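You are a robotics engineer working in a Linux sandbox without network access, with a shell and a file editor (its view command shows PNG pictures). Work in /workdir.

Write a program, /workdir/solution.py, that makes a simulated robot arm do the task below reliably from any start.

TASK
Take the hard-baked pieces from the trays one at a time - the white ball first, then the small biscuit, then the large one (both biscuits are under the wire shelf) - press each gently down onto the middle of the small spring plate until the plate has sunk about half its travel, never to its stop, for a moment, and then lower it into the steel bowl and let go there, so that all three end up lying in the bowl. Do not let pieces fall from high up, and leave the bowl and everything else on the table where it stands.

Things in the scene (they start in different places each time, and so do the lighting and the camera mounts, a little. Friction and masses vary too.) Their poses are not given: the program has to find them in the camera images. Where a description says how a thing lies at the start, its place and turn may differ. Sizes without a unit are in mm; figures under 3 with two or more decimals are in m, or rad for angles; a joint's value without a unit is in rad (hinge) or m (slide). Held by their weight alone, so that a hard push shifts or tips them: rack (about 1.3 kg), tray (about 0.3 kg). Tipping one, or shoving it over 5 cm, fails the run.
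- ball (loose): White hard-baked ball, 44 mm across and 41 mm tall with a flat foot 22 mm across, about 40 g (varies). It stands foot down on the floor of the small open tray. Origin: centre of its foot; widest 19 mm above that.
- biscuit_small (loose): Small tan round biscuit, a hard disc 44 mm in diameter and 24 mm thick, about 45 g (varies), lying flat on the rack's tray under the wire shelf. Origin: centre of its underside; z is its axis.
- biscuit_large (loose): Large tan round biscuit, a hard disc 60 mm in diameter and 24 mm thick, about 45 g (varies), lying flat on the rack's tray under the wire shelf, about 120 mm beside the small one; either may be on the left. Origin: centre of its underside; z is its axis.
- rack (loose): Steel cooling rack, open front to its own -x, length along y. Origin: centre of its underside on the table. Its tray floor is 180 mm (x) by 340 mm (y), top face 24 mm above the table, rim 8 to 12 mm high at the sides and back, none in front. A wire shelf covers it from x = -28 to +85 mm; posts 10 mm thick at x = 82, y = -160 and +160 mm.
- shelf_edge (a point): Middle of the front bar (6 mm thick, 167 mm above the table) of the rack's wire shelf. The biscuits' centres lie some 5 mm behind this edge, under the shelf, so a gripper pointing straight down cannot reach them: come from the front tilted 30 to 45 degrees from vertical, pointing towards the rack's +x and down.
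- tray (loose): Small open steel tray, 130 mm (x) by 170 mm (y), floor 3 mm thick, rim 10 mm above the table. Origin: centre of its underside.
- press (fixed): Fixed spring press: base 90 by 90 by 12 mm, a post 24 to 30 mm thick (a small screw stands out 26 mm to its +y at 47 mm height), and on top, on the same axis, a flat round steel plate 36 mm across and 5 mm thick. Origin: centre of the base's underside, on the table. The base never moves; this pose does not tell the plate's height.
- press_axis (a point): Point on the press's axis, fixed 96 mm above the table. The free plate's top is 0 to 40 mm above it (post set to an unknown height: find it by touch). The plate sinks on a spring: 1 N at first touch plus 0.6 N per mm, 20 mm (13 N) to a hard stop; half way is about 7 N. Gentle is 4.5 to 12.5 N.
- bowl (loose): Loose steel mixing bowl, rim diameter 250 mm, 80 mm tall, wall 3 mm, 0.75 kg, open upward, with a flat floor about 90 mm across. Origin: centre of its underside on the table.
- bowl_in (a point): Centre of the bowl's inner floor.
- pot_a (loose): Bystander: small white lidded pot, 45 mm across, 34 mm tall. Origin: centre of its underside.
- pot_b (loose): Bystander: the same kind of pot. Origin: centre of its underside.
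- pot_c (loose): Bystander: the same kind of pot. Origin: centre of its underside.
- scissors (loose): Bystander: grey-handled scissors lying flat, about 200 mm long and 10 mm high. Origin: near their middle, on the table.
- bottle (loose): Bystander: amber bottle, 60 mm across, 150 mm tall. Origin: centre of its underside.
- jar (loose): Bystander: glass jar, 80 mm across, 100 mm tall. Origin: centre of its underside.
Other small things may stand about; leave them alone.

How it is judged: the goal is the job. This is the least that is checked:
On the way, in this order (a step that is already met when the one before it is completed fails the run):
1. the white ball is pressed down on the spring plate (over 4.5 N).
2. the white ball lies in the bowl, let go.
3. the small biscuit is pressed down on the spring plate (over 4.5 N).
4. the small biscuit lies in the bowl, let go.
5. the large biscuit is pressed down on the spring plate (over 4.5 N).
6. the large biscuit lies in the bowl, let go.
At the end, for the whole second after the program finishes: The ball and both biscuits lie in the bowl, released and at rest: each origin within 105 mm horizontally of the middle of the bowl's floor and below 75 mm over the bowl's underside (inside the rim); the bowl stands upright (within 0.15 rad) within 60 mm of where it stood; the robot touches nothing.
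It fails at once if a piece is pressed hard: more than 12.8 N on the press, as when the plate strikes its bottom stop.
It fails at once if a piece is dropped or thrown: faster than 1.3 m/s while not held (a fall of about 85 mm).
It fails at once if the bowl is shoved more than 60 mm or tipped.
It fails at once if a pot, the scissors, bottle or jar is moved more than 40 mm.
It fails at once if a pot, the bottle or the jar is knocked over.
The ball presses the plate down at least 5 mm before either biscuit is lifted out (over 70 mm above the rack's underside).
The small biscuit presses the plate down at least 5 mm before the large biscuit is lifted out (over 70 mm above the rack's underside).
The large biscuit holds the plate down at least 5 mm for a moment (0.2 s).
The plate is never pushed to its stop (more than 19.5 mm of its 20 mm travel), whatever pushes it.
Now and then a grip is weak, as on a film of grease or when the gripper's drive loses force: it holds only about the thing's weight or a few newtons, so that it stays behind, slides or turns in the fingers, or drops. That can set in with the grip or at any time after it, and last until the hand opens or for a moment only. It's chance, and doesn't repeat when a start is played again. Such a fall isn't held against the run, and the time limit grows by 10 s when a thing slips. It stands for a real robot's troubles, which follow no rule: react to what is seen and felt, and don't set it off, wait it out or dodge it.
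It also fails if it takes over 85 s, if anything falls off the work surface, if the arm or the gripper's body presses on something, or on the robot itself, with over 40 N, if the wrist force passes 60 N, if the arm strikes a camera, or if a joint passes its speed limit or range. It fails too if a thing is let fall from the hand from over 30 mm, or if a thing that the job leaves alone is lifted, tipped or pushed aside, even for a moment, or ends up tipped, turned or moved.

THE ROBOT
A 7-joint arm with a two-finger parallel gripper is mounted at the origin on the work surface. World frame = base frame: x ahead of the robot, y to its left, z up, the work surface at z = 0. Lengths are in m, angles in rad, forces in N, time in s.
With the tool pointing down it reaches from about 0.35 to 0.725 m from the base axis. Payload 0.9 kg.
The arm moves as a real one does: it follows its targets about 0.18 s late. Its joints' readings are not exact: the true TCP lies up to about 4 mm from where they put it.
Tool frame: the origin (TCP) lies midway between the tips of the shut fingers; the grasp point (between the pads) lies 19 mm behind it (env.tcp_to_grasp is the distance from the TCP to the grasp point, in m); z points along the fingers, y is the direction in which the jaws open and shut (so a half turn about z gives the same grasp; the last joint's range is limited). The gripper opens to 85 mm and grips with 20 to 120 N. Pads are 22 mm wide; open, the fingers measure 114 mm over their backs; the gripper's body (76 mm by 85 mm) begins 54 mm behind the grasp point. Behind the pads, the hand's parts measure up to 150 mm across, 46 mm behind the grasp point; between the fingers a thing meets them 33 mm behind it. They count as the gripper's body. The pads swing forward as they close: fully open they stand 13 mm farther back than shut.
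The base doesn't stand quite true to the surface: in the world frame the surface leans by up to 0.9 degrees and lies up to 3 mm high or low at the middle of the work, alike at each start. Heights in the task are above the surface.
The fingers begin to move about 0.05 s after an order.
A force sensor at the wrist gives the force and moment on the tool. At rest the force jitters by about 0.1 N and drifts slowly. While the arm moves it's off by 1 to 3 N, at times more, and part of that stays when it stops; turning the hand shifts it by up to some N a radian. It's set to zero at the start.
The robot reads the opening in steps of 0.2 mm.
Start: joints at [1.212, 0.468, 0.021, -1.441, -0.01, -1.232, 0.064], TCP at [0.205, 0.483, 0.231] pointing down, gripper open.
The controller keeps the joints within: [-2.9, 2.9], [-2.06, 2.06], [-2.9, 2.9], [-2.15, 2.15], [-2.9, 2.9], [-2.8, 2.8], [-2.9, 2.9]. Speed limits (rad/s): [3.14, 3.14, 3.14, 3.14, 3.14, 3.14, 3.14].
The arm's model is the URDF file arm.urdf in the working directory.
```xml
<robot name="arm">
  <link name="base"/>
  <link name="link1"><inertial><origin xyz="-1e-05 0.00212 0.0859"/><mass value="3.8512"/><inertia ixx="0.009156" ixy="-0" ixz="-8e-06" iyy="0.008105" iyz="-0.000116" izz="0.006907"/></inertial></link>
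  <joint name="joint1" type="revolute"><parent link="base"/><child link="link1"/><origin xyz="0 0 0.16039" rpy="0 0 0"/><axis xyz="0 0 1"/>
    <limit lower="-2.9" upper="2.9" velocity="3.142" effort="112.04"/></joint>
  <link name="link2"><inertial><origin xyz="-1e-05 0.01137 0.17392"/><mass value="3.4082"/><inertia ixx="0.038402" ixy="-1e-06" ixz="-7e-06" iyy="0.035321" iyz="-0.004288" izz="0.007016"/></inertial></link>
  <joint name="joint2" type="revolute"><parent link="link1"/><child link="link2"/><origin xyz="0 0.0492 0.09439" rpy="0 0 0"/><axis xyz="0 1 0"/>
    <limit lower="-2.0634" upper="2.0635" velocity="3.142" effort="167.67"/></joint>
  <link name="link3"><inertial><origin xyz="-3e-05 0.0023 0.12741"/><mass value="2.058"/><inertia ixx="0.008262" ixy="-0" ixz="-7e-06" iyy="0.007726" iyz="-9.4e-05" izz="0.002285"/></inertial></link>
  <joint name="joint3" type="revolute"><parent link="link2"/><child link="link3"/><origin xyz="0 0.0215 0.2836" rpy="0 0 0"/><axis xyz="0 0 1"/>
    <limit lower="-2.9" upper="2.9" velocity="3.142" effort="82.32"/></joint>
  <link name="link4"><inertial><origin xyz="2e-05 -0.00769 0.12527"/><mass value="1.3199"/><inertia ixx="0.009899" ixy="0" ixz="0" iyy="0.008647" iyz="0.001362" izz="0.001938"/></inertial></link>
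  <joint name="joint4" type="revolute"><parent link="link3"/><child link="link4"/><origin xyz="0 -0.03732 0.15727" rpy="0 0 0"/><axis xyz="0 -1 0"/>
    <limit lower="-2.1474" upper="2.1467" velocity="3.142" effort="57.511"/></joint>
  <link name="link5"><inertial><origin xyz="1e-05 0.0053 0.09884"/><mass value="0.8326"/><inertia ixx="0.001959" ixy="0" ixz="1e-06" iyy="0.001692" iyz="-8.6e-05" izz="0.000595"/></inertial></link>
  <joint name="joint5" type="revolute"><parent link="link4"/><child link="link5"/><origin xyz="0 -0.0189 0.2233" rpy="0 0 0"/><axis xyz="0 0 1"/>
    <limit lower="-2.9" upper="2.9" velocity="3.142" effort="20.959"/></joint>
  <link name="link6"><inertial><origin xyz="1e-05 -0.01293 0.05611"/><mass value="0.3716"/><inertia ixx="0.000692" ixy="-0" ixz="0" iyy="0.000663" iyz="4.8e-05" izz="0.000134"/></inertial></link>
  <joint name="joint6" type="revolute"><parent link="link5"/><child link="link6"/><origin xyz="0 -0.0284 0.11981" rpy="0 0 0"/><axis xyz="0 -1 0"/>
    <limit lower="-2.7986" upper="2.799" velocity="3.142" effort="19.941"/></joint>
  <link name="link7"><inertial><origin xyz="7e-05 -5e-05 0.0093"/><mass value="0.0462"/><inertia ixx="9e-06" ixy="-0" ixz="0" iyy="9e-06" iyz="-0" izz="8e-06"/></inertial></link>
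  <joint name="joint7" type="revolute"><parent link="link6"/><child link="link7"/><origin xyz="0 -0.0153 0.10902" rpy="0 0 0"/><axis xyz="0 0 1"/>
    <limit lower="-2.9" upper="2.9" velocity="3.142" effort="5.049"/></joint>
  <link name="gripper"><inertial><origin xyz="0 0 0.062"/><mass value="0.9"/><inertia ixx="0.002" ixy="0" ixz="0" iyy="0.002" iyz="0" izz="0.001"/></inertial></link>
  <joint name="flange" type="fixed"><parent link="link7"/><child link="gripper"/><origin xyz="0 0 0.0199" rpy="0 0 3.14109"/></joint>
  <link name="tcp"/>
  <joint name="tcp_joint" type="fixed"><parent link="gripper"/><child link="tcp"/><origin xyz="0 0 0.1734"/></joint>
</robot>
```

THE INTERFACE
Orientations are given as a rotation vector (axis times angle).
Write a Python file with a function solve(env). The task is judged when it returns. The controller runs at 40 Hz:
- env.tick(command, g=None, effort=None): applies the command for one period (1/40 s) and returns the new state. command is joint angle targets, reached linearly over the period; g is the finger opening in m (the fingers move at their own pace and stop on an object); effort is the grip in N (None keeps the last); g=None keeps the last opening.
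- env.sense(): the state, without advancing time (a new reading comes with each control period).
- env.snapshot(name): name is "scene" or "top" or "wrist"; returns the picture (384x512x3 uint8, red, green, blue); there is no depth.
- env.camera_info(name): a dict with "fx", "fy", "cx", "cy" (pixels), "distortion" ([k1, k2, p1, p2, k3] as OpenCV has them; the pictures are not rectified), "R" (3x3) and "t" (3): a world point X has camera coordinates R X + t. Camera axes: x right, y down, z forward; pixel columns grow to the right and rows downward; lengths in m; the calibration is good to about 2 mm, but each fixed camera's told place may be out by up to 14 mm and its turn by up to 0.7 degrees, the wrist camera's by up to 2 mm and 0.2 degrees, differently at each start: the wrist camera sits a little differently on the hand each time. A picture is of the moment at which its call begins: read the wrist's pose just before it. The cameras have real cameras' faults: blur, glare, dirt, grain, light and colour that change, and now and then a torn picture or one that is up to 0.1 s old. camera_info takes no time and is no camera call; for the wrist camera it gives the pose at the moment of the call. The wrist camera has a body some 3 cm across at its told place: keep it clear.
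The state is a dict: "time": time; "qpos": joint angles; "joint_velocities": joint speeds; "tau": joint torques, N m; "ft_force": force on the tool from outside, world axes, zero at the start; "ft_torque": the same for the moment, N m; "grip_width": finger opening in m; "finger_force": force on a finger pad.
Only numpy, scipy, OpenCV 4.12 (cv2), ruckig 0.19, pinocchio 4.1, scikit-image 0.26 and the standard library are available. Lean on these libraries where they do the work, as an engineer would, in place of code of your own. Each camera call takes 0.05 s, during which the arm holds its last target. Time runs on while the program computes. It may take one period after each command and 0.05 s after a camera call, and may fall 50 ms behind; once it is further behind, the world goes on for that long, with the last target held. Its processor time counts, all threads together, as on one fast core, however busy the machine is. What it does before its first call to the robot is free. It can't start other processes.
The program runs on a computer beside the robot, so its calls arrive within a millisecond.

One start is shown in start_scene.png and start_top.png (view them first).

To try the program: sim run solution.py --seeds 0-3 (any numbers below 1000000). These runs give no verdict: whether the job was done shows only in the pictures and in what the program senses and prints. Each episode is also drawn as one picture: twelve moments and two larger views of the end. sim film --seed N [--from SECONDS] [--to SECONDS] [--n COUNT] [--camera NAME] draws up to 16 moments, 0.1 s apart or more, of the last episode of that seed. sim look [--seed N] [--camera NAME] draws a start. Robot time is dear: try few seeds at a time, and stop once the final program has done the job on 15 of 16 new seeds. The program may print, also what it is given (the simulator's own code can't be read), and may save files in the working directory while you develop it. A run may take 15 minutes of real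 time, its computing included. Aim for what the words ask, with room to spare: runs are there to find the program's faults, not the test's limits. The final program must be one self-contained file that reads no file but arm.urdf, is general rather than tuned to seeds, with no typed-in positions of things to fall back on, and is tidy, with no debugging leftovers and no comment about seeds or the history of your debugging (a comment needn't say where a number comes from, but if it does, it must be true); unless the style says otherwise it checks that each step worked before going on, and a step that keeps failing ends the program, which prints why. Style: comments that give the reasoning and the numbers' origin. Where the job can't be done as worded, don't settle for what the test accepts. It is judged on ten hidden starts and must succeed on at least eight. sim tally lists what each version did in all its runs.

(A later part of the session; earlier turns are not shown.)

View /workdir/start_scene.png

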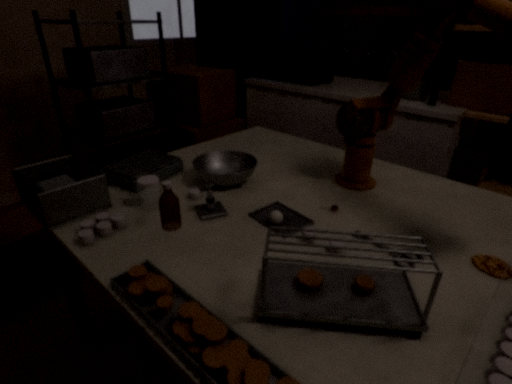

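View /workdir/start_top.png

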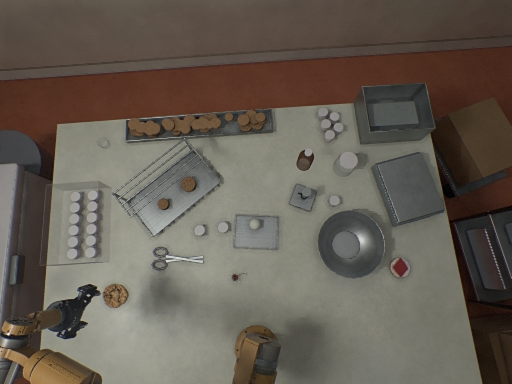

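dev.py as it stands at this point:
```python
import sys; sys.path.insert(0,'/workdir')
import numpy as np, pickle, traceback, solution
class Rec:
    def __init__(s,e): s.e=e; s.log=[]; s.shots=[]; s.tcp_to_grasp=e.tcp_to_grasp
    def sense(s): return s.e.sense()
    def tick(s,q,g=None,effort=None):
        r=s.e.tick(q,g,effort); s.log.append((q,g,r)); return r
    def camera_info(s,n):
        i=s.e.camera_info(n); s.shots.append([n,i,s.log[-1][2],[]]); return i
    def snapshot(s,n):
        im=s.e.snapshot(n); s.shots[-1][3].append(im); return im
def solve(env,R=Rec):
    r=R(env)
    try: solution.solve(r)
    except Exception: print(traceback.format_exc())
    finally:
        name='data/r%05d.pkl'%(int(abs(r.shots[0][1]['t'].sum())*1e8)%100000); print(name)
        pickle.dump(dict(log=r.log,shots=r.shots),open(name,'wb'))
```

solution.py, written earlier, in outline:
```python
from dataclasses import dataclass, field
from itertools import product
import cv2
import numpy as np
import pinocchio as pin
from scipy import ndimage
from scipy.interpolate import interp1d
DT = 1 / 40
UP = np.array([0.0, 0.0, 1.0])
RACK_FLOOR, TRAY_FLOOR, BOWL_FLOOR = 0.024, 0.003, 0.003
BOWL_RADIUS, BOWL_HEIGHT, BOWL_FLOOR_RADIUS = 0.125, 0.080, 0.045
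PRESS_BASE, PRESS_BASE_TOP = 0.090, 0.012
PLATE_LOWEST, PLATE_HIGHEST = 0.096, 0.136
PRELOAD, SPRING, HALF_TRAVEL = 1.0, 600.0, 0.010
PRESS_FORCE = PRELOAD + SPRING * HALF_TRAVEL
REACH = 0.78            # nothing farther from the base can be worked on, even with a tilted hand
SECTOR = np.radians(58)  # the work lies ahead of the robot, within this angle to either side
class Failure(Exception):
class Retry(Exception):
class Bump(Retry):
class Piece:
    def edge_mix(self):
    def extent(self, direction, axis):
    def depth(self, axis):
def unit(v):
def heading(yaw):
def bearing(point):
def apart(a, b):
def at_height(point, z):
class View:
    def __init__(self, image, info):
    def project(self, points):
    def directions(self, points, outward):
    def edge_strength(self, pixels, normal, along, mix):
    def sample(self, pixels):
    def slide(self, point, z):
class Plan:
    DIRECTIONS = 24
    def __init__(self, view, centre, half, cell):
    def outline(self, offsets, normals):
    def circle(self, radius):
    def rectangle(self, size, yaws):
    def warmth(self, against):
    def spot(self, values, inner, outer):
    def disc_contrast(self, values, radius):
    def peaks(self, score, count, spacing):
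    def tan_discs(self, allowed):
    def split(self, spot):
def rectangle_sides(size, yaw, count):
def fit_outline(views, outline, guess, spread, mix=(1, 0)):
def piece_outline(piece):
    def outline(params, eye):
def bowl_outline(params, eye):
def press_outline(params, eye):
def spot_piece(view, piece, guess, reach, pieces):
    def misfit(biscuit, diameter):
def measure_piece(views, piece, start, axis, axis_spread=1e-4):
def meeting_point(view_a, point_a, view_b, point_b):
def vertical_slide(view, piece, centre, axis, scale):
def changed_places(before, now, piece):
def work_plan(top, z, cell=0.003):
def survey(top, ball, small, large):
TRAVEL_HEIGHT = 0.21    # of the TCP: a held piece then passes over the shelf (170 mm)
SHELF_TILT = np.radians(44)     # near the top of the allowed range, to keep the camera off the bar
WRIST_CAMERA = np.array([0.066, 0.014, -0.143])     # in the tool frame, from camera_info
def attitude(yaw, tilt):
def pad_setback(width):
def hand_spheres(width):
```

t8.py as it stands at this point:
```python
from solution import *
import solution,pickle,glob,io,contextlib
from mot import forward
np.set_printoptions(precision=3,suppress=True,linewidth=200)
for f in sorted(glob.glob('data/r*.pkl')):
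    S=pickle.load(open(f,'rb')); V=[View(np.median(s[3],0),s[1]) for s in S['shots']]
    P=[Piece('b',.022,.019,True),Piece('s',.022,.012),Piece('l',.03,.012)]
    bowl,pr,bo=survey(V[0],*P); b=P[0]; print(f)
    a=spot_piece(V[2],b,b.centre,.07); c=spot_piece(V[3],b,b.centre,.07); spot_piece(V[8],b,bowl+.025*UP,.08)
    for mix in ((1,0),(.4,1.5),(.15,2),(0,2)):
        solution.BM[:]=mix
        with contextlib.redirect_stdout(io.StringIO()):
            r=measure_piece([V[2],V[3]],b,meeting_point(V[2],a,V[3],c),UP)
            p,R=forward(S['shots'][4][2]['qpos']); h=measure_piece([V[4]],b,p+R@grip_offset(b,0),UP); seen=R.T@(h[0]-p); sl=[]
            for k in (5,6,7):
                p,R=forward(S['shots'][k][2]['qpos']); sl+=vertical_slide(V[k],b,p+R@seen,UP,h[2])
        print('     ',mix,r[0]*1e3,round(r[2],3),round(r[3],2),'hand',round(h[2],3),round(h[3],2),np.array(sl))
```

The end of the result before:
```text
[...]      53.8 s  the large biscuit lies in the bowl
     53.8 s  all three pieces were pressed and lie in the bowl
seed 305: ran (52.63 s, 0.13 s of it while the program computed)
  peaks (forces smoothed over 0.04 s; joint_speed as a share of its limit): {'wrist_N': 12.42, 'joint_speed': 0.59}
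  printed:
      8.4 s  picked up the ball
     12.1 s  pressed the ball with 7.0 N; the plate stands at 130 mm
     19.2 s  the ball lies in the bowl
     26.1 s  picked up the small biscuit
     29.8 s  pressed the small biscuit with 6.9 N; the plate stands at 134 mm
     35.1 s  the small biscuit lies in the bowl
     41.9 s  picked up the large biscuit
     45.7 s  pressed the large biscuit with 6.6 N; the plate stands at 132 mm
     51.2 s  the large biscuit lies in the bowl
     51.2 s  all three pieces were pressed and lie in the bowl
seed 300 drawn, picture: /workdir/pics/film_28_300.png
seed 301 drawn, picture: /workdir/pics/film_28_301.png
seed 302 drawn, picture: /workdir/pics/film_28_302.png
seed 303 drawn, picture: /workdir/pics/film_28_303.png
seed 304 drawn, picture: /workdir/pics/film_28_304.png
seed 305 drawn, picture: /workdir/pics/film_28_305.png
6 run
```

```bash
cd /workdir; sim run solution.py --seeds 306-310 | grep -v 'picked up\|lies in the bowl$\|drawn\|printed'
```

```text
seed 306: ran (55.98 s, 0.23 s of it while the program computed)
  peaks (forces smoothed over 0.04 s; joint_speed as a share of its limit): {'wrist_N': 14.92, 'joint_speed': 0.59}
     13.2 s  pressed the ball with 7.0 N; the plate stands at 107 mm
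     31.4 s  pressed the small biscuit with 6.8 N; the plate stands at 101 mm
     48.2 s  pressed the large biscuit with 6.9 N; the plate stands at 101 mm
     54.5 s  all three pieces were pressed and lie in the bowl
seed 307: ran (53.78 s, 0.23 s of it while the program computed)
  peaks (forces smoothed over 0.04 s; joint_speed as a share of its limit): {'wrist_N': 11.36, 'joint_speed': 0.57}
     12.5 s  pressed the ball with 6.9 N; the plate stands at 117 mm
     30.1 s  pressed the small biscuit with 6.5 N; the plate stands at 117 mm
     46.3 s  pressed the large biscuit with 6.5 N; the plate stands at 114 mm
     52.3 s  all three pieces were pressed and lie in the bowl
seed 308: ran (52.88 s, 0.23 s of it while the program computed)
  peaks (forces smoothed over 0.04 s; joint_speed as a share of its limit): {'wrist_N': 12.76, 'joint_speed': 0.56}
     12.4 s  pressed the ball with 7.0 N; the plate stands at 117 mm
     29.9 s  pressed the small biscuit with 6.7 N; the plate stands at 121 mm
     45.9 s  pressed the large biscuit with 6.9 N; the plate stands at 122 mm
     51.4 s  all three pieces were pressed and lie in the bowl
seed 309: ran (53.87 s, 0.17 s of it while the program computed)
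  peaks (forces smoothed over 0.04 s; joint_speed as a share of its limit): {'wrist_N': 11.49, 'joint_speed': 0.6}
     11.8 s  pressed the ball with 7.0 N; the plate stands at 134 mm
     28.8 s  pressed the small biscuit with 6.8 N; the plate stands at 137 mm
     45.0 s  pressed the large biscuit with 6.8 N; the plate stands at 137 mm
     52.4 s  all three pieces were pressed and lie in the bowl
seed 310: ran (56.08 s, 0.15 s of it while the program computed)
  peaks (forces smoothed over 0.04 s; joint_speed as a share of its limit): {'wrist_N': 11.01, 'joint_speed': 0.56}
     13.1 s  pressed the ball with 6.9 N; the plate stands at 103 mm
     20.6 s  ball: it is not seen in the bowl
     32.4 s  pressed the small biscuit with 6.5 N; the plate stands at 106 mm
     48.9 s  pressed the large biscuit with 7.0 N; the plate stands at 106 mm
     54.6 s  all three pieces were pressed and lie in the bowl
5 run
```

```bash
cd /workdir; cat > short.py <<'E'
import sys; sys.path.insert(0,'/workdir')
import dev, solution
def run(s): s.map_table(); s.deliver(s.pieces[0]); print(s.pieces[0].centre)
solution.Job.run=run
solve=dev.solve
E
sim run short.py --seeds 310 | tee out.txt; python - <<'E'
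import sys,re; sys.path.insert(0,'/workdir')
import debug_solution as D, pickle, numpy as np, cv2
t=open('/workdir/out.txt').read(); S=pickle.load(open('/workdir/'+re.search(r'data/r\d+.pkl',t)[0],'rb'))
c=np.array(re.search(r'^\s+\[(.*)\]$',t,re.M)[1].split(),float); b=D.Piece('b',.022,.019,True); ims=[]
for s in S['shots'][8:]:
    im=np.median(s[3],0).astype('u1'); v=D.View(im,s[1]); p=D.spot_piece(v,b,c,.06,[]); print(p,c); D.measure_piece([v],b,c if p is None else p,D.UP); ims.append(im[...,::-1])
cv2.imwrite('/workdir/m0.png',np.hstack(ims))
E
```

View /workdir/m0.png

```text
seed 310: ran (24.33 s, 0.18 s of it while the program computed)
  peaks (forces smoothed over 0.04 s; joint_speed as a share of its limit): {'wrist_N': 15.27, 'joint_speed': 0.5}
  printed:
      7.2 s  the grip on the ball is slack
      9.1 s  picked up the ball
     13.9 s  pressed the ball with 7.0 N; the plate stands at 103 mm
     21.3 s  ball: it is not seen in the bowl
     22.9 s  the ball lies in the bowl
    [ 0.40106777 -0.34409012  0.02697272]
    data/r89973.pkl
seed 310 drawn, picture: /workdir/pics/film_34_310.png
1 run
   ball score [0.28, 0.27, 0.27] 0.01
None [ 0.40106777 -0.34409012  0.02697272]
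   fit b 1 [ 0.40378506 -0.34306039  0.02697273  1.15475149] 0.42
   ball score [0.71, 0.34, 0.33] 0.1
[ 0.41306777 -0.34109012  0.02697272] [ 0.40106777 -0.34409012  0.02697272]
   fit b 1 [ 0.41445419 -0.34137411  0.02697272  0.96815292] 0.52
   ball score [0.79, 0.39, 0.37] 0.1
[ 0.40106777 -0.34409012  0.02697272] [ 0.40106777 -0.34409012  0.02697272]
   fit b 1 [ 0.40107614 -0.34405112  0.02697272  0.98165169] 0.98
```

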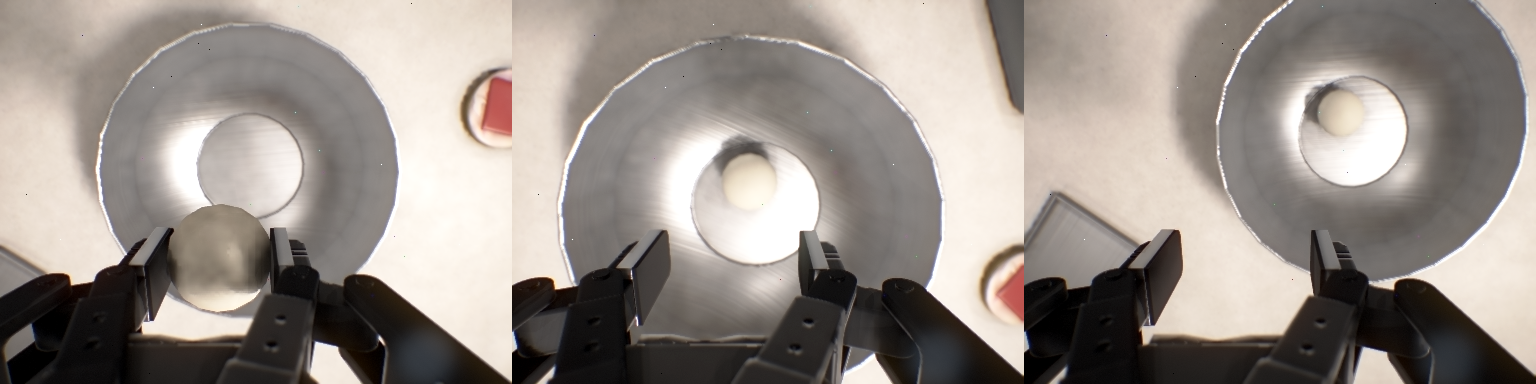

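```bash
cd /workdir; cat > t10.py <<'E'
import debug_solution as D, pickle, numpy as np, cv2
from debug_solution import *
S=pickle.load(open('data/r89973.pkl','rb')); b=Piece('b',.022,.019,True); c=np.array([.41,-.343,.027]); rows=[]
for s in S['shots'][9:]:
    im=np.median(s[3],0).astype('u1'); v=View(im,s[1]); p=spot_piece(v,b,c,.06,[]); r=measure_piece([v],b,p,UP)
    pl=Plan(v,c,.06,.0004); a=np.clip(np.exp(pl.log)-12,0,255).astype('u1')[...,::-1].copy(); w=cv2.cvtColor(np.clip(128+pl.warmth(2)*600,0,255).astype('u1'),8)
    for o in (a,w):
        for q,rad,col in ((p,.022,(0,0,255)),(r[0],.022*r[2],(0,255,0))): cv2.circle(o,tuple(((q-c)[:2]/.0004+150).astype(int).tolist()),int(rad/.0004),col,1)
    rows+=[a,w]
    print(np.abs(s[3][0].astype(int)-s[3][2]).mean(), s[2]['joint_velocities'].round(3))
cv2.imwrite('m0.png',np.hstack(rows))
E
python t10.py
```

View /workdir/m0.png

```text
   ball score [0.72, 0.34, 0.33] 0.1
   fit b 1 [ 0.4144964  -0.34161811  0.027       0.95800803] 0.42
1.8771243625217013 [-0.006 -0.007  0.005  0.007 -0.009 -0.001  0.004]
   ball score [0.79, 0.41, 0.38] 0.1
   fit b 1 [ 0.40107943 -0.34405955  0.027       0.98107816] 0.98
1.3237575954861112 [ 0.011  0.002  0.003 -0.009  0.     0.007  0.008]
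```

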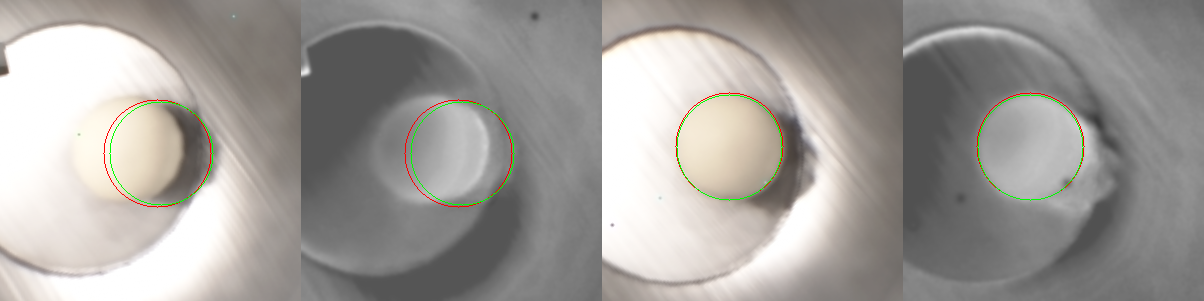

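```bash
cd /workdir; cat > t11.py <<'E'
from solution import *
import pickle,glob
np.set_printoptions(precision=2,suppress=True,linewidth=200)
b=Piece('b',.022,.019,True); res={k:[] for k in (0,4,8,12)}
for f in sorted(glob.glob('data/r*.pkl')):
    S=pickle.load(open(f,'rb')); V=[View(np.median(s[3],0),s[1]) for s in S['shots']]
    P=[b,Piece('s',.022,.012),Piece('l',.03,.012)]
    bowl,pr,bo=survey(V[0],*P); T=[(2,b.centre+.004*UP),(3,b.centre+.004*UP)]
    T+=[(k,bowl+.027*UP) for k,s in enumerate(S['shots']) if s[0]=='wrist' and apart(V[k].eye,bowl)<.1 and .05<s[2]['grip_width'] and s[2]['finger_force']<1][:3]
    if '13531' in f: T+=[(7,np.array([.579,-.1915,.025])),(8,np.array([.579,-.1915,.025]))]
    for k,g in T:
        plan=Plan(V[k],g,.12,.0015); near=apart(plan.points,g)<.07; w=plan.warmth(2)
        bis=ndimage.binary_dilation(ndimage.binary_opening(w>.28,iterations=4),iterations=2)
        base=plan.circle(.022)+5*np.clip(plan.disc_contrast(w*~bis,.022),-.1,.1)
        grey=plan.log.mean(2); rough=ndimage.uniform_filter(np.abs(plan.spot(grey,.0015,.003)),19)
        line=[]
        for K in res:
            p=plan.peaks((base-K*rough)*(near&~bis),2,.007); sh=measure_piece([V[k]],b,p[0][0],UP)[3]; res[K].append((p[0][1],p[0][1]-p[1][1],sh)); line+=res[K][-1]
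        if min(line[1::3])<.08 or min(line[2::3])<.7: print(f,k,np.array(line))
for K,r in res.items(): r=np.array(r); print(K,len(r),np.sort(r,0)[:4].T,np.median(r,0))
E
python t11.py
```

```text
data/r08312.pkl 8 [0.58 0.07 1.   0.56 0.14 1.   0.54 0.15 1.   0.51 0.14 1.  ]
data/r11315.pkl 2 [1.06 0.05 1.   1.02 0.04 1.   0.98 0.02 1.   0.95 0.07 1.  ]
data/r13663.pkl 14 [1.01 0.12 0.69 0.94 0.1  0.69 0.88 0.15 0.79 0.82 0.15 0.79]
data/r13663.pkl 20 [0.94 0.1  0.67 0.88 0.1  0.67 0.82 0.09 0.67 0.75 0.09 0.67]
data/r19335.pkl 19 [0.84 0.22 0.69 0.8  0.22 0.69 0.76 0.22 0.58 0.72 0.22 0.58]
data/r48089.pkl 3 [0.85 0.04 1.   0.8  0.05 1.   0.76 0.05 1.   0.72 0.06 1.  ]
data/r48089.pkl 11 [0.8  0.09 1.   0.77 0.08 1.   0.75 0.06 1.   0.72 0.05 1.  ]
data/r48578.pkl 20 [0.83 0.09 0.73 0.76 0.07 0.73 0.69 0.08 1.   0.64 0.07 0.98]
data/r81947.pkl 20 [0.85 0.13 0.67 0.8  0.12 0.67 0.75 0.12 0.67 0.7  0.11 0.67]
data/r86575.pkl 14 [0.95 0.18 0.6  0.92 0.2  0.6  0.88 0.22 0.6  0.85 0.24 0.6 ]
data/r86575.pkl 20 [0.88 0.17 0.58 0.84 0.19 0.58 0.81 0.19 0.58 0.78 0.2  0.58]
data/r89973.pkl 9 [0.71 0.07 0.38 0.62 0.03 1.   0.59 0.1  1.   0.56 0.17 1.  ]
data/r89973.pkl 10 [0.79 0.02 0.98 0.77 0.12 0.98 0.75 0.18 0.98 0.72 0.24 0.98]
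0 60 [[0.58 0.61 0.69 0.7 ]
 [0.02 0.04 0.05 0.07]
 [0.38 0.58 0.6  0.67]] [0.91 0.23 1.  ]
4 60 [[0.56 0.57 0.62 0.65]
 [0.03 0.04 0.05 0.07]
 [0.58 0.6  0.67 0.67]] [0.87 0.25 1.  ]
8 60 [[0.54 0.54 0.59 0.6 ]
 [0.02 0.05 0.06 0.08]
 [0.58 0.58 0.6  0.67]] [0.82 0.26 1.  ]
12 60 [[0.5  0.51 0.56 0.56]
 [0.05 0.06 0.07 0.07]
 [0.58 0.58 0.6  0.67]] [0.78 0.26 1.  ]
```

```bash
cd /workdir && grep -n "def spot_piece" -A48 solution.py; cat edlib.py; cat t11.py
```

```text
327:def spot_piece(view, piece, guess, reach, pieces):
328-    """Roughly where the view shows this one of the pieces within `reach` of the guess, or None."""
329-    plan = Plan(view, guess, reach + 0.05, 0.0015)
330-    near = (apart(plan.points, guess) < reach) & (apart(plan.points, (0, 0)) < REACH)
331-    if piece.is_ball:
332-        # Its shadow and the pots are just as round, but only the ball is warmer than what it lies
333-        # on (in sample pictures by about 0.13 on steel, and less on the table). Biscuits,
334-        # far warmer still, are blanked out.
335-        warmth = plan.warmth(2)
336-        biscuit = ndimage.binary_dilation(ndimage.binary_opening(warmth > 0.28, iterations=4),
337-                                          iterations=2)
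338-        warm = np.clip(plan.disc_contrast(warmth * ~biscuit, piece.radius), -0.1, 0.1)
339-        scores = (plan.circle(piece.radius) + 5 * warm) * (near & ~biscuit)
340-        point, score, _ = plan.peaks(scores, 1, 0)[0]
341-        return point if score > 0.5 else None
342-
343-    def misfit(biscuit, diameter):
344-        # The silhouette is some 3 mm wider than the biscuit, whose top is nearer than its centre.
345-        return abs(diameter - 2 * biscuit.radius - 0.003)
346-
347-    other = next(p for p in pieces if p is not piece and not p.is_ball)
348-    discs = [(misfit(piece, diameter), centre) for centre, diameter in plan.tan_discs(near)
349-             if apart(centre, other.centre) > 0.025 or misfit(other, diameter) > 0.006]
350-    error, centre = min(discs, key=lambda disc: disc[0], default=(1, None))
351-    # A fallen biscuit looks smaller if it stands on its edge, and larger if it lies on the other.
352-    return centre if error < (0.021 if piece.fell else 0.011) else None
353-
354-
355-def measure_piece(views, piece, start, axis, axis_spread=1e-4):
356-    """Centre, axis, scale and share of the outline found. The size is left free, because the
357-    outlines look some percent small; with two views the height comes from their parallax, with
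358-    one it is kept."""
359-    height_spread = 0.02 if len(views) > 1 else 1e-5
360-    fit, share = fit_outline(views, piece_outline(piece), [*start, *axis, 1],
361-                             [0.01, 0.01, height_spread, axis_spread, axis_spread, 1e-4, 0.1],
362-                             piece.edge_mix)
363-    return fit[:3], unit(fit[3:6]), fit[6], share
364-
365-
366-def meeting_point(view_a, point_a, view_b, point_b):
367-    """Where the lines of sight from two views through their points come closest."""
368-    a, b = point_a - view_a.eye, point_b - view_b.eye
369-    s, t = np.linalg.lstsq(np.stack([a, -b], 1), view_b.eye - view_a.eye, rcond=None)[0]
370-    return (view_a.eye + s * a + view_b.eye + t * b) / 2
371-
372-
373-def vertical_slide(view, piece, centre, axis, scale):
374-    """How far above `centre` the view shows the piece. Its weight and the plate both push a held
375-    piece vertically, so only that direction is searched."""
s=open('solution.py').read()
def rep(a,b):
    global s
    assert s.count(a)==1,(s.count(a),a)
    s=s.replace(a,b)
def between(a,b,new):
    global s
    i=s.index(a); j=s.index(b,i) if b else len(s)
    s=s[:i]+new+s[j:]
def save(): open('solution.py','w').write(s)
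from solution import *
import pickle,glob
np.set_printoptions(precision=2,suppress=True,linewidth=200)
b=Piece('b',.022,.019,True); res={k:[] for k in (0,4,8,12)}
for f in sorted(glob.glob('data/r*.pkl')):
    S=pickle.load(open(f,'rb')); V=[View(np.median(s[3],0),s[1]) for s in S['shots']]
    P=[b,Piece('s',.022,.012),Piece('l',.03,.012)]
    bowl,pr,bo=survey(V[0],*P); T=[(2,b.centre+.004*UP),(3,b.centre+.004*UP)]
    T+=[(k,bowl+.027*UP) for k,s in enumerate(S['shots']) if s[0]=='wrist' and apart(V[k].eye,bowl)<.1 and .05<s[2]['grip_width'] and s[2]['finger_force']<1][:3]
    if '13531' in f: T+=[(7,np.array([.579,-.1915,.025])),(8,np.array([.579,-.1915,.025]))]
    for k,g in T:
        plan=Plan(V[k],g,.12,.0015); near=apart(plan.points,g)<.07; w=plan.warmth(2)
        bis=ndimage.binary_dilation(ndimage.binary_opening(w>.28,iterations=4),iterations=2)
        base=plan.circle(.022)+5*np.clip(plan.disc_contrast(w*~bis,.022),-.1,.1)
        grey=plan.log.mean(2); rough=ndimage.uniform_filter(np.abs(plan.spot(grey,.0015,.003)),19)
        line=[]
        for K in res:
            p=plan.peaks((base-K*rough)*(near&~bis),2,.007); sh=measure_piece([V[k]],b,p[0][0],UP)[3]; res[K].append((p[0][1],p[0][1]-p[1][1],sh)); line+=res[K][-1]
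        if min(line[1::3])<.08 or min(line[2::3])<.7: print(f,k,np.array(line))
for K,r in res.items(): r=np.array(r); print(K,len(r),np.sort(r,0)[:4].T,np.median(r,0))
```

```bash
cd /workdir && python - <<'E'
from edlib import *
rep("""        scores = (plan.circle(piece.radius) + 5 * warm) * (near & ~biscuit)
        point, score, _ = plan.peaks(scores, 1, 0)[0]
        return point if score > 0.5 else None
""","""        # Glare can make the shadow warm too. But the ball is smooth inside (here a 28 mm square),
        # whereas a circle laid on its shadow has the ball's edge running through it.
        rough = ndimage.uniform_filter(np.abs(plan.spot(plan.log.mean(2), 0.0015, 0.003)), 19)
        scores = (plan.circle(piece.radius) + 5 * warm - 8 * rough) * (near & ~biscuit)
        point, score, _ = plan.peaks(scores, 1, 0)[0]
        return point if score > 0.45 else None  # the ball scored 0.54 or more in sample pictures
"""); save()
E
grep -n -i 'dbg\|seed' solution.py; awk 'length>100' solution.py; python -c "import solution"; cat solution.py | sed -n 1,640p
```

```bash
cd /workdir && sed -n 641,1000p solution.py
```

```bash
cd /workdir && sed -n 1001,1300p solution.py
```

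```text
"""Press the ball, the small biscuit and the large biscuit on the spring plate, one after the
other, and lay each in the bowl.

The top camera gives a rough map (its told pose can be out by 3 cm at the table); the wrist
camera measures each thing again from close by; the heights of the plate and of the bowl's floor
are found by touch. Steel looks lighter or darker than the table as the light falls, so steel
things are found by their outlines, the biscuits by colour, and the cream-white ball by both.

A grip may fail at any time. A piece that slides up in the fingers on the plate is left there and
gripped anew; one that falls is looked for, and picked up from wherever it lies.

Units are m, rad, N and s. Sizes of things and of the hand are those of the task description
unless a comment says otherwise; thresholds on picture scores were chosen on sample pictures.
A hand pose is (x, y, z, yaw, tilt): the TCP's place, the heading towards which the fingers lean,
and their angle from straight down. The jaws always close horizontally, and the wrist camera is on
the side of the heading.
"""
from dataclasses import dataclass, field
from itertools import product

import cv2
import numpy as np
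import pinocchio as pin
from scipy import ndimage
from scipy.interpolate import interp1d

cv2.setNumThreads(1)    # the processor time of all threads counts as robot time

DT = 1 / 40
UP = np.array([0.0, 0.0, 1.0])

RACK_FLOOR, TRAY_FLOOR, BOWL_FLOOR = 0.024, 0.003, 0.003
BOWL_RADIUS, BOWL_HEIGHT, BOWL_FLOOR_RADIUS = 0.125, 0.080, 0.045
PRESS_BASE, PRESS_BASE_TOP = 0.090, 0.012
PLATE_LOWEST, PLATE_HIGHEST = 0.096, 0.136
PRELOAD, SPRING, HALF_TRAVEL = 1.0, 600.0, 0.010
PRESS_FORCE = PRELOAD + SPRING * HALF_TRAVEL
REACH = 0.78            # nothing farther from the base can be worked on, even with a tilted hand
SECTOR = np.radians(58)  # the work lies ahead of the robot, within this angle to either side


class Failure(Exception):
    """The job cannot go on."""


class Retry(Exception):
    """A step went wrong in a way that another try can mend."""


class Bump(Retry):
    """The hand met something, and has backed off."""


@dataclass(eq=False)
class Piece:
    name: str
    radius: float
    below: float                # from the centre (the ball's widest circle) down to the underside
    is_ball: bool = False
    centre: np.ndarray = None   # where it was last seen or held
    axis: np.ndarray = field(default_factory=UP.copy)
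    pressed: bool = False
    fell: bool = False          # it has been dropped, and may lie anywhere and anyhow
    height_error: float = 0.0   # how much higher it is taken to lie than the camera says

    @property
    def edge_mix(self):
        """See View.edge_strength. Colour alone outlines a biscuit; the ball is only cream."""
        return (0.7, 1) if self.is_ball else (0, 1)

    def extent(self, direction, axis):
        """Offsets from the centre to the points farthest along each of the unit directions."""
        if self.is_ball:
            return self.radius * direction
        along = (direction @ axis)[..., None]
        return self.radius * unit(direction - along * axis) + self.below * np.sign(along) * axis

    def depth(self, axis):
        """From the centre down to the lowest point."""
        return self.below if self.is_ball else -self.extent(-UP, axis)[2]


def unit(v):
    return v / (np.linalg.norm(v, axis=-1, keepdims=True) + 1e-12)


def heading(yaw):
    return np.stack([np.cos(yaw), np.sin(yaw), np.zeros_like(yaw)], -1)


def bearing(point):
    return np.arctan2(point[1], point[0])


def apart(a, b):
    """Horizontal distance."""
    a, b = np.asarray(a), np.asarray(b)
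    return np.hypot(a[..., 0] - b[..., 0], a[..., 1] - b[..., 1])


def at_height(point, z):
    return np.array([point[0], point[1], z])


# ------------------------------------------------------------------------------------ pictures

class View:
    """A picture and the camera that took it."""

    def __init__(self, image, info):
        self.info = info
        self.R, self.t = np.asarray(info["R"], float), np.asarray(info["t"], float)
        self.eye = -self.R.T @ self.t
        # In the logarithm, contrasts do not depend on the exposure; the offset keeps the grain
        # in dark parts from counting as contrast.
        self.log = np.log(image.astype(np.float32) + 12)

    def project(self, points):
        c = np.asarray(points) @ self.R.T + self.t
        depth = np.maximum(c[..., 2], 1e-3)
        x, y = c[..., 0] / depth, c[..., 1] / depth
        k1, k2, p1, p2, k3 = self.info["distortion"]
        r2 = np.minimum(x * x + y * y, 1.3)     # the polynomial is no good outside the picture
        gain = 1 + r2 * (k1 + r2 * (k2 + r2 * k3))
        u = x * gain + 2 * p1 * x * y + p2 * (r2 + 2 * x * x)
        v = y * gain + 2 * p2 * x * y + p1 * (r2 + 2 * y * y)
        return np.stack([u * self.info["fx"] + self.info["cx"],
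                         v * self.info["fy"] + self.info["cy"]], -1)

    def directions(self, points, outward):
        """For points on an outline: their pixels, and unit steps out of and along the outline."""
        pixels = self.project(points)
        tangent = unit(np.cross(outward, points - self.eye))
        along = unit(self.project(points + 1e-3 * tangent) - pixels)
        normal = np.stack([along[..., 1], -along[..., 0]], -1)
        sign = np.sum(normal * (self.project(points + 1e-3 * outward) - pixels), -1, keepdims=True)
        return pixels, normal * np.sign(sign), along

    def edge_strength(self, pixels, normal, along, mix):
        """Contrast per pixel across an outline. `mix` weighs two kinds of edge: any contrast at
        all, and a change from warm inside to cool outside, which shadows and glints do not have."""
        slope = np.mean([self.sample(pixels + normal + k * along)
                         - self.sample(pixels - normal + k * along) for k in (-1.5, 0, 1.5)], 0) / 2
        return mix[0] * np.sqrt(np.mean(slope ** 2, -1)) \
            + mix[1] * np.maximum(slope[..., 2] - slope[..., 0], 0)

    def sample(self, pixels):
        return cv2.remap(self.log, pixels.astype(np.float32), None, cv2.INTER_LINEAR,
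                         borderMode=cv2.BORDER_REPLICATE)

    def slide(self, point, z):
        """The point at height z that this camera sees in the same direction as `point`."""
        return self.eye + (point - self.eye) * (z - self.eye[2]) / (point[2] - self.eye[2])


class Plan:
    """A picture redrawn on a level grid through `centre`. Outlines at that height have their
    true shape and size in it, so they can be searched for without searching over scale."""

    DIRECTIONS = 24

    def __init__(self, view, centre, half, cell):
        self.cell = cell
        nx, ny = np.round(np.broadcast_to(half, 2) / cell).astype(int)
        x, y = np.meshgrid(np.arange(-nx, nx + 1) * cell, np.arange(-ny, ny + 1) * cell)
        self.points = np.stack([x, y, np.zeros_like(x)], -1) + centre
        self.log = view.sample(view.project(self.points))
        smooth = cv2.GaussianBlur(self.log, (0, 0), 0.8)
        gx = cv2.Sobel(smooth, cv2.CV_32F, 1, 0, scale=1 / 8)
        gy = cv2.Sobel(smooth, cv2.CV_32F, 0, 1, scale=1 / 8)
        mean = np.full((1, 3), 1 / 3, np.float32)
        xx, xy, yy = (cv2.transform(g, mean) for g in (gx * gx, gx * gy, gy * gy))
        grain = np.float32(2.0 * np.sqrt(np.median(xx + yy)) + 0.003)
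        # For each direction, how clear an edge faces it (0 to 1). The measure saturates, so that
        # a faint whole outline beats a bright piece of one.
        self.edges = []
        for angle in np.arange(self.DIRECTIONS) * np.pi / self.DIRECTIONS:
            c, s = np.float32(np.cos(angle)), np.float32(np.sin(angle))
            across = np.abs(c * c * xx + 2 * c * s * xy + s * s * yy)
            along = np.abs(xx + yy - across)
            edge = np.maximum(np.sqrt(across) - 1.5 * np.sqrt(along), 0)
            self.edges.append(edge / (edge + grain))

    def outline(self, offsets, normals):
        """For each cell, the mean edge clarity at the offsets from it."""
        pad = int(np.abs(offsets).max() / self.cell) + 2
        h, w = self.log.shape[:2]
        total = np.zeros((h + 2 * pad, w + 2 * pad), np.float32)
        for (i, j, _), normal in zip(np.round(offsets / self.cell).astype(int), normals):
            k = round(normal * self.DIRECTIONS / np.pi) % self.DIRECTIONS
            total[pad - j:pad - j + h, pad - i:pad - i + w] += self.edges[k]
        return total[pad:-pad, pad:-pad] / len(offsets)

    def circle(self, radius):
        angles = np.arange(48) * np.pi / 24
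        return self.outline(radius * heading(angles), angles)

    def rectangle(self, size, yaws):
        """Best score and yaw for each cell. The sides' scores are multiplied: all must be there."""
        scores = np.ones((len(yaws), *self.log.shape[:2]), np.float32)
        for score, yaw in zip(scores, yaws):
            for offsets, normal in rectangle_sides(size, yaw, 8):
                score *= self.outline(offsets, [normal] * len(offsets)) + 0.1
        return scores.max(0) ** 0.25 - 0.1, yaws[scores.argmax(0)]

    def warmth(self, against):
        """Red over another colour channel, relative to the grey table or steel around."""
        ratio = cv2.GaussianBlur(self.log[..., 0] - self.log[..., against], (0, 0), 1)
        return ratio - np.median(ratio)

    def spot(self, values, inner, outer):
        """How much higher the values are close by than in the wider surroundings."""
        return cv2.GaussianBlur(values, (0, 0), inner / self.cell) \
            - cv2.GaussianBlur(values, (0, 0), outer / self.cell)

    def disc_contrast(self, values, radius):
        """The values' mean within the radius, less their mean in a narrow ring outside."""
        steps = np.arange(-round(1.4 * radius / self.cell), round(1.4 * radius / self.cell) + 1)
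        distance = np.hypot(*np.meshgrid(steps, steps)) * self.cell / radius
        disc, ring = distance < 0.95, (distance > 1.05) & (distance < 1.35)
        return cv2.filter2D(values, -1, disc / disc.sum() - ring / ring.sum())

    def peaks(self, score, count, spacing):
        """The best cells, at least `spacing` apart, as (point, score, index)."""
        score, found = score.copy(), []
        for _ in range(count):
            index = np.unravel_index(np.argmax(score), score.shape)
            found.append((self.points[index].copy(), float(score[index]), index))
            score[apart(self.points, self.points[index]) < spacing] = -np.inf
        return found

    def tan_discs(self, allowed):
        """Biscuit-coloured spots as (centre, diameter). In sample pictures the biscuits' red over
        blue was 0.3 or more above the background's; each spot is cut at half its own level."""
        tan = self.warmth(2)
        blurred = cv2.GaussianBlur(tan, (0, 0), 0.008 / self.cell)
        summits = (blurred == ndimage.maximum_filter(blurred, int(0.03 / self.cell))) & allowed
        discs = []
        for index in zip(*np.nonzero(summits & (blurred > 0.15))):
            labels, _ = ndimage.label(ndimage.binary_fill_holes(tan > blurred[index] / 2))
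            if labels[index]:
                for points in self.split(labels == labels[index]):
                    diameter = 2 * self.cell * np.sqrt(len(points) / np.pi)
                    if 0.03 < diameter < 0.08:
                        discs.append((points.mean(0), diameter))
        return discs

    def split(self, spot):
        """A spot's points, in two parts if it is two biscuits that touch: that is, if a second
        large circle fits into it beside the largest."""
        inset = ndimage.distance_transform_edt(spot)[spot] * self.cell
        points = self.points[spot]
        beyond_first = apart(points, points[inset.argmax()]) - inset.max()
        rest = inset * (beyond_first > 0.6 * inset)
        if rest.max() < 0.015:
            return [points]
        first = beyond_first < apart(points, points[rest.argmax()]) - rest.max()
        return [points[first], points[~first]]


def rectangle_sides(size, yaw, count):
    """For each side, points along it (short of the corners) and the angle of its normal."""
    for k in range(4):
        normal = yaw + k * np.pi / 2
        along = np.linspace(-0.42, 0.42, count)[:, None] * size[1 - k % 2]
        yield size[k % 2] / 2 * heading(normal) + along * heading(normal + np.pi / 2), normal


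def fit_outline(views, outline, guess, spread, mix=(1, 0)):
    """Fit a model to the edges in the views, to a fraction of a pixel.

    outline(params, eye) gives points on the model's outline and the outward normals there.
    `spread` is how far each parameter may plausibly lie from `guess`. Each round looks for the
    edge within a narrower window of the outline, and makes one robust Gauss-Newton step. Returns
    the parameters and the share of the outline that lies on an edge in the worst view.
    """
    guess, spread = np.asarray(guess, float), np.asarray(spread, float)
    params = guess.copy()
    nudges = np.diag(spread) * 1e-3
    for window in (8, 6, 4, 3, 2, 2):
        steps = np.arange(-window, window + 0.1, 0.5)
        rows, errors, shares = [np.eye(len(guess))], [(guess - params) / spread], []
        for view in views:
            pixels, normal, along = view.directions(*outline(params, view.eye))
            scan = pixels + steps[:, None, None] * normal
            strength = view.edge_strength(scan, normal, along, mix)
            best = np.argmax(strength * (1 - 0.3 * (steps[:, None] / window) ** 2), 0)
            offset = steps[best]
            seen = (strength.max(0) > 0.008) & np.all((pixels > 2) & (pixels < [509, 381]), -1)
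            weight = 0.5 * seen / np.sqrt(1 + (2.5 * offset / window) ** 2)
            jacobian = np.stack([np.sum((view.project(outline(params + d, view.eye)[0]) - pixels)
                                        * normal, -1) for d in nudges], -1) / 1e-3
            rows.append(weight[:, None] * jacobian)
            errors.append(weight * offset)
            shares.append(np.mean(seen & (np.abs(offset) <= 1.0)))
        params += spread * np.linalg.lstsq(np.vstack(rows), np.concatenate(errors), rcond=None)[0]
    return params, min(shares)


def piece_outline(piece):
    """Silhouette of a piece. Parameters: centre, a biscuit's axis, and a scale for the size."""
    def outline(params, eye):
        centre, axis = params[:3], unit(params[3:6])
        sight = unit(centre - eye)
        side = unit(np.cross(sight, [1.0, 0.0, 0.0]))
        normals = heading(np.arange(48) * np.pi / 24) @ [side, np.cross(sight, side), sight]
        # Seen from close by, the grazing rays fan out, and the silhouette lies nearer the eye.
        normals = unit(normals - sight * piece.radius / np.linalg.norm(centre - eye))
        return centre + params[6] * piece.extent(normals, axis), normals
    return outline


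def bowl_outline(params, eye):
    """The rim's outer edge. Parameters: centre of the underside."""
< truncated lines 315-351 >
...re) for centre, diameter in plan.tan_discs(near)
             if apart(centre, other.centre) > 0.025 or misfit(other, diameter) > 0.006]
    error, centre = min(discs, key=lambda disc: disc[0], default=(1, None))
    # A fallen biscuit looks smaller if it stands on its edge, and larger if it lies on the other.
    return centre if error < (0.021 if piece.fell else 0.011) else None


def measure_piece(views, piece, start, axis, axis_spread=1e-4):
    """Centre, axis, scale and share of the outline found. The size is left free, because the
    outlines look some percent small; with two views the height comes from their parallax, with
    one it is kept."""
    height_spread = 0.02 if len(views) > 1 else 1e-5
    fit, share = fit_outline(views, piece_outline(piece), [*start, *axis, 1],
                             [0.01, 0.01, height_spread, axis_spread, axis_spread, 1e-4, 0.1],
                             piece.edge_mix)
    return fit[:3], unit(fit[3:6]), fit[6], share


def meeting_point(view_a, point_a, view_b, point_b):
    """Where the lines of sight from two views through their points come closest."""
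    a, b = point_a - view_a.eye, point_b - view_b.eye
    s, t = np.linalg.lstsq(np.stack([a, -b], 1), view_b.eye - view_a.eye, rcond=None)[0]
    return (view_a.eye + s * a + view_b.eye + t * b) / 2


def vertical_slide(view, piece, centre, axis, scale):
    """How far above `centre` the view shows the piece. Its weight and the plate both push a held
    piece vertically, so only that direction is searched."""
    slides = np.arange(-0.016, 0.0241, 0.001)
    outlines = [piece_outline(piece)(np.r_[centre + s * UP, axis, scale], view.eye) for s in slides]
    points, outward = np.moveaxis(outlines, 1, 0)
    strength = view.edge_strength(*view.directions(points, outward), piece.edge_mix)
    clarity = np.mean(strength / (strength + 0.03), 1)
    best = np.argmax(clarity - 2 * np.abs(slides))      # in doubt, it has not moved
    return slides[best]


def changed_places(before, now, piece):
    """Places where the top camera shows something like the piece that was not there before, best
    first. Only detail of a piece's size is compared, so a change of light does not count."""
    (old, workable), (new, _) = work_plan(before, 0.025), work_plan(now, 0.025)
    if piece.is_ball:
        change = np.linalg.norm(new.spot(new.log - old.log, 0.004, 0.03), axis=-1)
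    else:
        change = np.maximum(new.warmth(2) - old.warmth(2), 0)
    change = new.spot(change, 0.012, 0.05)
    return [point for point, _, _ in new.peaks(change * workable, 8, 0.05)]


def work_plan(top, z, cell=0.003):
    """Plan of the table ahead of the robot, and the mask of the part that the arm can work on."""
    plan = Plan(top, np.array([0.53, 0.0, z]), (0.36, 0.64), cell)
    radius = apart(plan.points, (0, 0))
    ahead = plan.points[..., 0] > np.cos(SECTOR) * radius
    return plan, ahead & (radius > 0.3) & (radius < REACH)


def survey(top, ball, small, large):
    """Rough map from the top camera. Returns the bowl, likely places of the press (best first)
    and of the bottle, and sets the pieces' centres."""
    rims, workable = work_plan(top, BOWL_HEIGHT, 0.004)
    bowl, score, _ = rims.peaks(rims.circle(BOWL_RADIUS - 0.001) * workable, 1, 0)[0]
    if score < 0.3:
        raise Retry("the top camera shows no bowl")

    plan, workable = work_plan(top, RACK_FLOOR + 0.02)
    discs = plan.tan_discs(workable)
    pairs = [(abs(apart(a, b) - 0.12) + abs(da - 0.046) + abs(db - 0.062), a, b)
             for a, da in discs for b, db in discs if a is not b]
    misfit, small.centre, large.centre = min(pairs, key=lambda p: p[0], default=(1, None, None))
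    if misfit > 0.05:
        raise Retry("the top camera shows no pair of biscuits")
    small.centre[2] = large.centre[2] = RACK_FLOOR + small.below
    off_rack = apart(plan.points, (small.centre + large.centre) / 2) > 0.17

    # The ball in it helps to tell the tray from other rectangles.
    low, _ = work_plan(top, 0.011)
    free = workable & off_rack & (apart(low.points, bowl) > BOWL_RADIUS)
    roundness = plan.circle(ball.radius)
    score, _ = low.rectangle((0.128, 0.168), np.radians(np.arange(-90, 90, 5)))
    tray = low.peaks((score + 0.5 * ndimage.maximum_filter(roundness, 25)) * free, 1, 0)[0][0]
    ball.centre = at_height(tray, TRAY_FLOOR + ball.below)

    # The post shows as a dark spot in the middle of the press's base.
    grey = low.log.mean(2)
    dark = -low.spot(grey, 0.0045, 0.024)
    score, _ = low.rectangle((PRESS_BASE, PRESS_BASE), np.radians(np.arange(0, 90, 7.5)))
    score += np.minimum(ndimage.maximum_filter(dark, 7), 0.15)
    free &= apart(low.points, tray) > 0.1
    presses = [at_height(point, 0) for point, _, _ in low.peaks(score * free, 3, 0.07)]

    # The bottle is the one bystander tall enough to meet the hand at the press. It is the one
    # thing thereabouts that is both red and dark. It may also stand beyond the arm's reach.
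    amber = np.minimum(plan.warmth(1), (np.median(grey) - plan.log[..., 1]) / 2)
    amber = cv2.GaussianBlur(np.maximum(amber, 0), (0, 0), 0.015 / plan.cell)
    near = workable & off_rack & (apart(plan.points, presses[0]) < 0.3)
    point, score, _ = plan.peaks(amber * near, 1, 0)[0]
    bottles = [at_height(top.slide(point, 0.06), 0)] if score > 0.035 else []
    return at_height(bowl, 0), presses, bottles


# ------------------------------------------------------------------------- hand and obstacles

TRAVEL_HEIGHT = 0.21    # of the TCP: a held piece then passes over the shelf (170 mm)
SHELF_TILT = np.radians(44)     # near the top of the allowed range, to keep the camera off the bar
WRIST_CAMERA = np.array([0.066, 0.014, -0.143])     # in the tool frame, from camera_info


def attitude(yaw, tilt):
    c, s, ct, st = np.cos(yaw), np.sin(yaw), np.cos(tilt), np.sin(tilt)
    return np.array([[c * ct, s, c * st], [s * ct, -c, s * st], [st, 0, -ct]])


def pad_setback(width):
    """How far the fingertips stand behind the TCP. The pads swing on an arc, taken as a cubic
    through the told 13 mm at 85 mm."""
    return 0.013 * (width / 0.085) ** 3


def hand_spheres(width):
    """The hand as spheres in the tool frame: rows of x, y, z, radius."""
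    tip, spheres = -pad_setback(width), [[*WRIST_CAMERA, 0.021]]
    for x, y in product((-1, 1), (-1, 1)):
        spheres += [[0.004 * x, (width / 2 + 0.007) * y, tip - back, 0.007]
                    for back in (0.006, 0.018, 0.030)]
        spheres.append([0.024 * x, 0.028 * y, -0.087, 0.014])       # the body's front corners
    for y in (-1, 1):
        spheres.append([0, (width / 2 + 0.012) * y, tip - 0.043, 0.014])
        spheres.append([0, (width / 4 + 0.036) * y, -0.068, 0.018])     # knuckles
    spheres += [[0, 0, -back, 0.042] for back in (0.115, 0.145, 0.175)]
    spheres += [[0, 0, -back, 0.050] for back in (0.22, 0.26, 0.30)]    # wrist (size estimated)
    return np.array(spheres)


def grip_offset(piece, tilt):
    """The piece's centre in the tool frame, when it is gripped with this tilt.

    The fingertips' lowest corner (11 mm off their middle) stays 5 mm above a biscuit's underside
    and 9 mm above the ball's, so that only the piece touches the plate. A tilted hand reaches
    past the centre, so that the piece's widest part lies well within the pads."""
    depth = min(piece.depth(piece.axis) - (0.009 if piece.is_ball else 0.005), 0.014)
    tip = np.array([0.013 * np.sin(tilt), 0, 0.011 * np.sin(tilt) - depth])
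    return -attitude(0, tilt).T @ tip - pad_setback(2 * piece.radius) * UP


def hand_pose(centre, offset, yaw, tilt):
    """The pose that brings the point `offset` of the tool frame to `centre`."""
    return np.r_[centre - attitude(yaw, tilt) @ offset, yaw, tilt]


def raised(pose, by):
    return pose + [0, 0, by, 0, 0]


def stand_off(grasp):
    """Where the approach to a grasp starts and its retreat ends. A tilted hand backs out far
    enough to take the large biscuit from under the shelf, and straightens as it does so, which
    keeps the wrist from coming too near the shoulder for the elbow's range."""
    share = grasp[4] / SHELF_TILT
    shift = (0.07 - 0.02 * share) * UP - 0.07 * share * heading(grasp[3])
    return grasp + np.r_[shift, 0, -grasp[4] / 2]


def viewpoint(target, yaw, tilt, ahead=0.0, aside=0.0):
    """Pose at travel height with the target `ahead` of the wrist camera, and the camera `aside`
    to the left of it."""
    eye = target - ahead * heading(yaw) + aside * heading(yaw + np.pi / 2)
    pose = hand_pose(eye, WRIST_CAMERA, yaw, tilt)
    pose[2] = TRAVEL_HEIGHT
    return pose


def bowl_inside(radius):
    """Height of the bowl's inside at a radius. The wall is taken as a cone from the floor's edge
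    to the rim; the real one looks rounded, and so leaves more room."""
    return np.interp(radius, [BOWL_FLOOR_RADIUS, BOWL_RADIUS - 0.003], [BOWL_FLOOR, BOWL_HEIGHT])


class Table:
    """Where the large things stand (centres of their undersides), and the room they leave."""

    # Centre and half size in the rack's frame: floor, side rims, back rim, shelf, posts.
    RACK_BOXES = 1e-3 * np.array([
        [0, 0, 12, 90, 170, 12], [0, 168, 18, 90, 3, 18], [0, -168, 18, 90, 3, 18],
        [88, 0, 18, 3, 170, 18], [27, 0, 167, 58, 170, 3],
        [82, 160, 85, 5, 5, 85], [82, -160, 85, 5, 5, 85]])

    def __init__(self, bowl, press, bottles, pieces):
        self.bowl, self.press, self.bottles, self.pieces = bowl, press, bottles, pieces
        self.plate = None       # height of the free plate's top, once it has been felt
        # The biscuits lie side by side along the rack, 23 mm in front of its middle, and its
        # open front faces the robot.
        a, b = pieces[1].centre, pieces[2].centre
        inward = unit(np.cross(a - b, UP))
        inward *= np.sign(inward @ a)
        self.rack, self.rack_yaw = at_height((a + b) / 2 + 0.023 * inward, 0), bearing(inward)

    def set_height(self, z):
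        self.bowl[2] = self.press[2] = self.rack[2] = z
        for biscuit in self.pieces[1:]:
            biscuit.centre[2] = z + RACK_FLOOR + biscuit.below

    def in_rack_frame(self, points):
        return (points - self.rack) @ np.array(
            [heading(self.rack_yaw), heading(self.rack_yaw + np.pi / 2), UP]).T

    def on_rack(self, point):
        return bool(np.all(np.abs(self.in_rack_frame(point)[:2]) < [0.09, 0.17]))

    def in_bowl(self, point):
        return apart(point, self.bowl) < 0.1 and point[2] - self.bowl[2] < 0.07

    def on_plate(self, point):
        return apart(point, self.press) < 0.025 and point[2] > PLATE_LOWEST - 0.01

    def resting_height(self, point, piece):
        """Height of the piece's centre if it lay at this place."""
        if self.on_rack(point):
            return self.rack[2] + RACK_FLOOR + piece.below
        if apart(point, self.bowl) < BOWL_RADIUS - piece.radius:
            return self.bowl[2] + 2 * BOWL_FLOOR + piece.below
        return self.press[2] + piece.below

    def room(self, poses, width, piece, pressing=False):
        """For each pose, the least distance from the hand to anything but the piece, or the
        press if that is being worked on."""
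        spheres = hand_spheres(width)
        points = np.array([p[:3] + spheres[:, :3] @ attitude(*p[3:]).T for p in poses])

        def outside(excess):
            return np.linalg.norm(np.maximum(excess, 0), axis=-1) + np.minimum(excess.max(-1), 0)

        local = self.in_rack_frame(points)
        gaps = [outside(np.abs(local - box[:3]) - box[3:]) for box in self.RACK_BOXES]
        # Upright cylinders, as axis, radius and top.
        cylinders = [(p.centre, p.radius, p.centre[2] + p.depth(p.axis))
                     for p in self.pieces if p is not piece]
        cylinders += [(bottle, 0.04, 0.155) for bottle in self.bottles]     # with the map's error
        if not pressing:
            plate = self.plate or self.press[2] + PLATE_HIGHEST
            if self.on_plate(piece.centre):
                plate = piece.centre[2] - piece.below
            cylinders += [(self.press, 0.018, plate), (self.press, 0.027, self.press[2] + 0.053),
                          (self.press, 0.05, self.press[2] + PRESS_BASE_TOP)]
        gaps += [outside(np.stack([apart(points, centre) - radius, points[..., 2] - top], -1))
                 for centre, radius, top in cylinders]
        # The bowl's wall lies between the cone and a bulging line outside it.
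        section = np.stack([apart(points, self.bowl), points[..., 2] - self.bowl[2]], -1)
        edge, bulge, rim = np.array([[BOWL_FLOOR_RADIUS, 0], [0.105, 0.03],
                                     [BOWL_RADIUS, BOWL_HEIGHT]])
        for a, b in ((edge, rim), (edge, bulge), (bulge, rim)):
            along = np.clip((section - a) @ (b - a) / np.sum((b - a) ** 2), 0, 1)
            gaps.append(np.linalg.norm(section - a - along[..., None] * (b - a), axis=-1))
        # The fingertips pass close to what the piece lies on by design; give them that much.
        allowance = np.where(spheres[:, 3] < 0.01, 0.008, 0)
        return (np.min(gaps, 0) - spheres[:, 3] + allowance).min(1)


# ----------------------------------------------------------------------------------------- arm

class Arm:
    """Smooth moves of the hand, watched by the force sensor and the finger opening."""

    LIMITS = np.array([2.9, 2.06, 2.9, 2.15, 2.9, 2.8, 2.9]) - 0.03
    TOP_SPEED = 2.0         # rad/s; the limit is 3.14
    BUMP = 15.0             # N; free moves at full speed showed up to 10 N of false force
    # The pads swing forward as they squeeze, and shove the piece into what it lies on: close
    # softly, and grip harder once it is lifted (enough for the plate's 7 N at a friction of 0.1).
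    SOFT_GRIP, FIRM_GRIP = 20.0, 40.0
    GIVE = 0.00017          # m/N; the joints were seen to yield 1.2 mm under 7 N
    # The spare joint is spent on keeping the elbow up and, less so, the forearm untwisted.
    POSTURE = 0.08 * np.array([0, 0, 1, 0, 0.25, 0, 0])

    def __init__(self, env):
        self.env = env
        self.model = pin.buildModelFromUrdf("arm.urdf")
        self.data = self.model.createData()
        self.tcp = self.model.getFrameId("tcp")
        self.state = env.sense()
        self.q = np.array(self.state["qpos"])
        position, rotation = self.measured()
        self.pose = np.r_[position, bearing(rotation[:, 0]), 0.0]   # it starts pointing down
        self.opening, self.effort = 0.085, self.SOFT_GRIP
        self.held_width = None      # the opening while a piece is held
        self.last_felt = position   # where the fingers last pressed on something
        self.lost_at = None         # the same, once they have fallen shut on nothing

    def measured(self):
        pin.framesForwardKinematics(self.model, self.data, np.asarray(self.state["qpos"]))
        frame = self.data.oMf[self.tcp]
```

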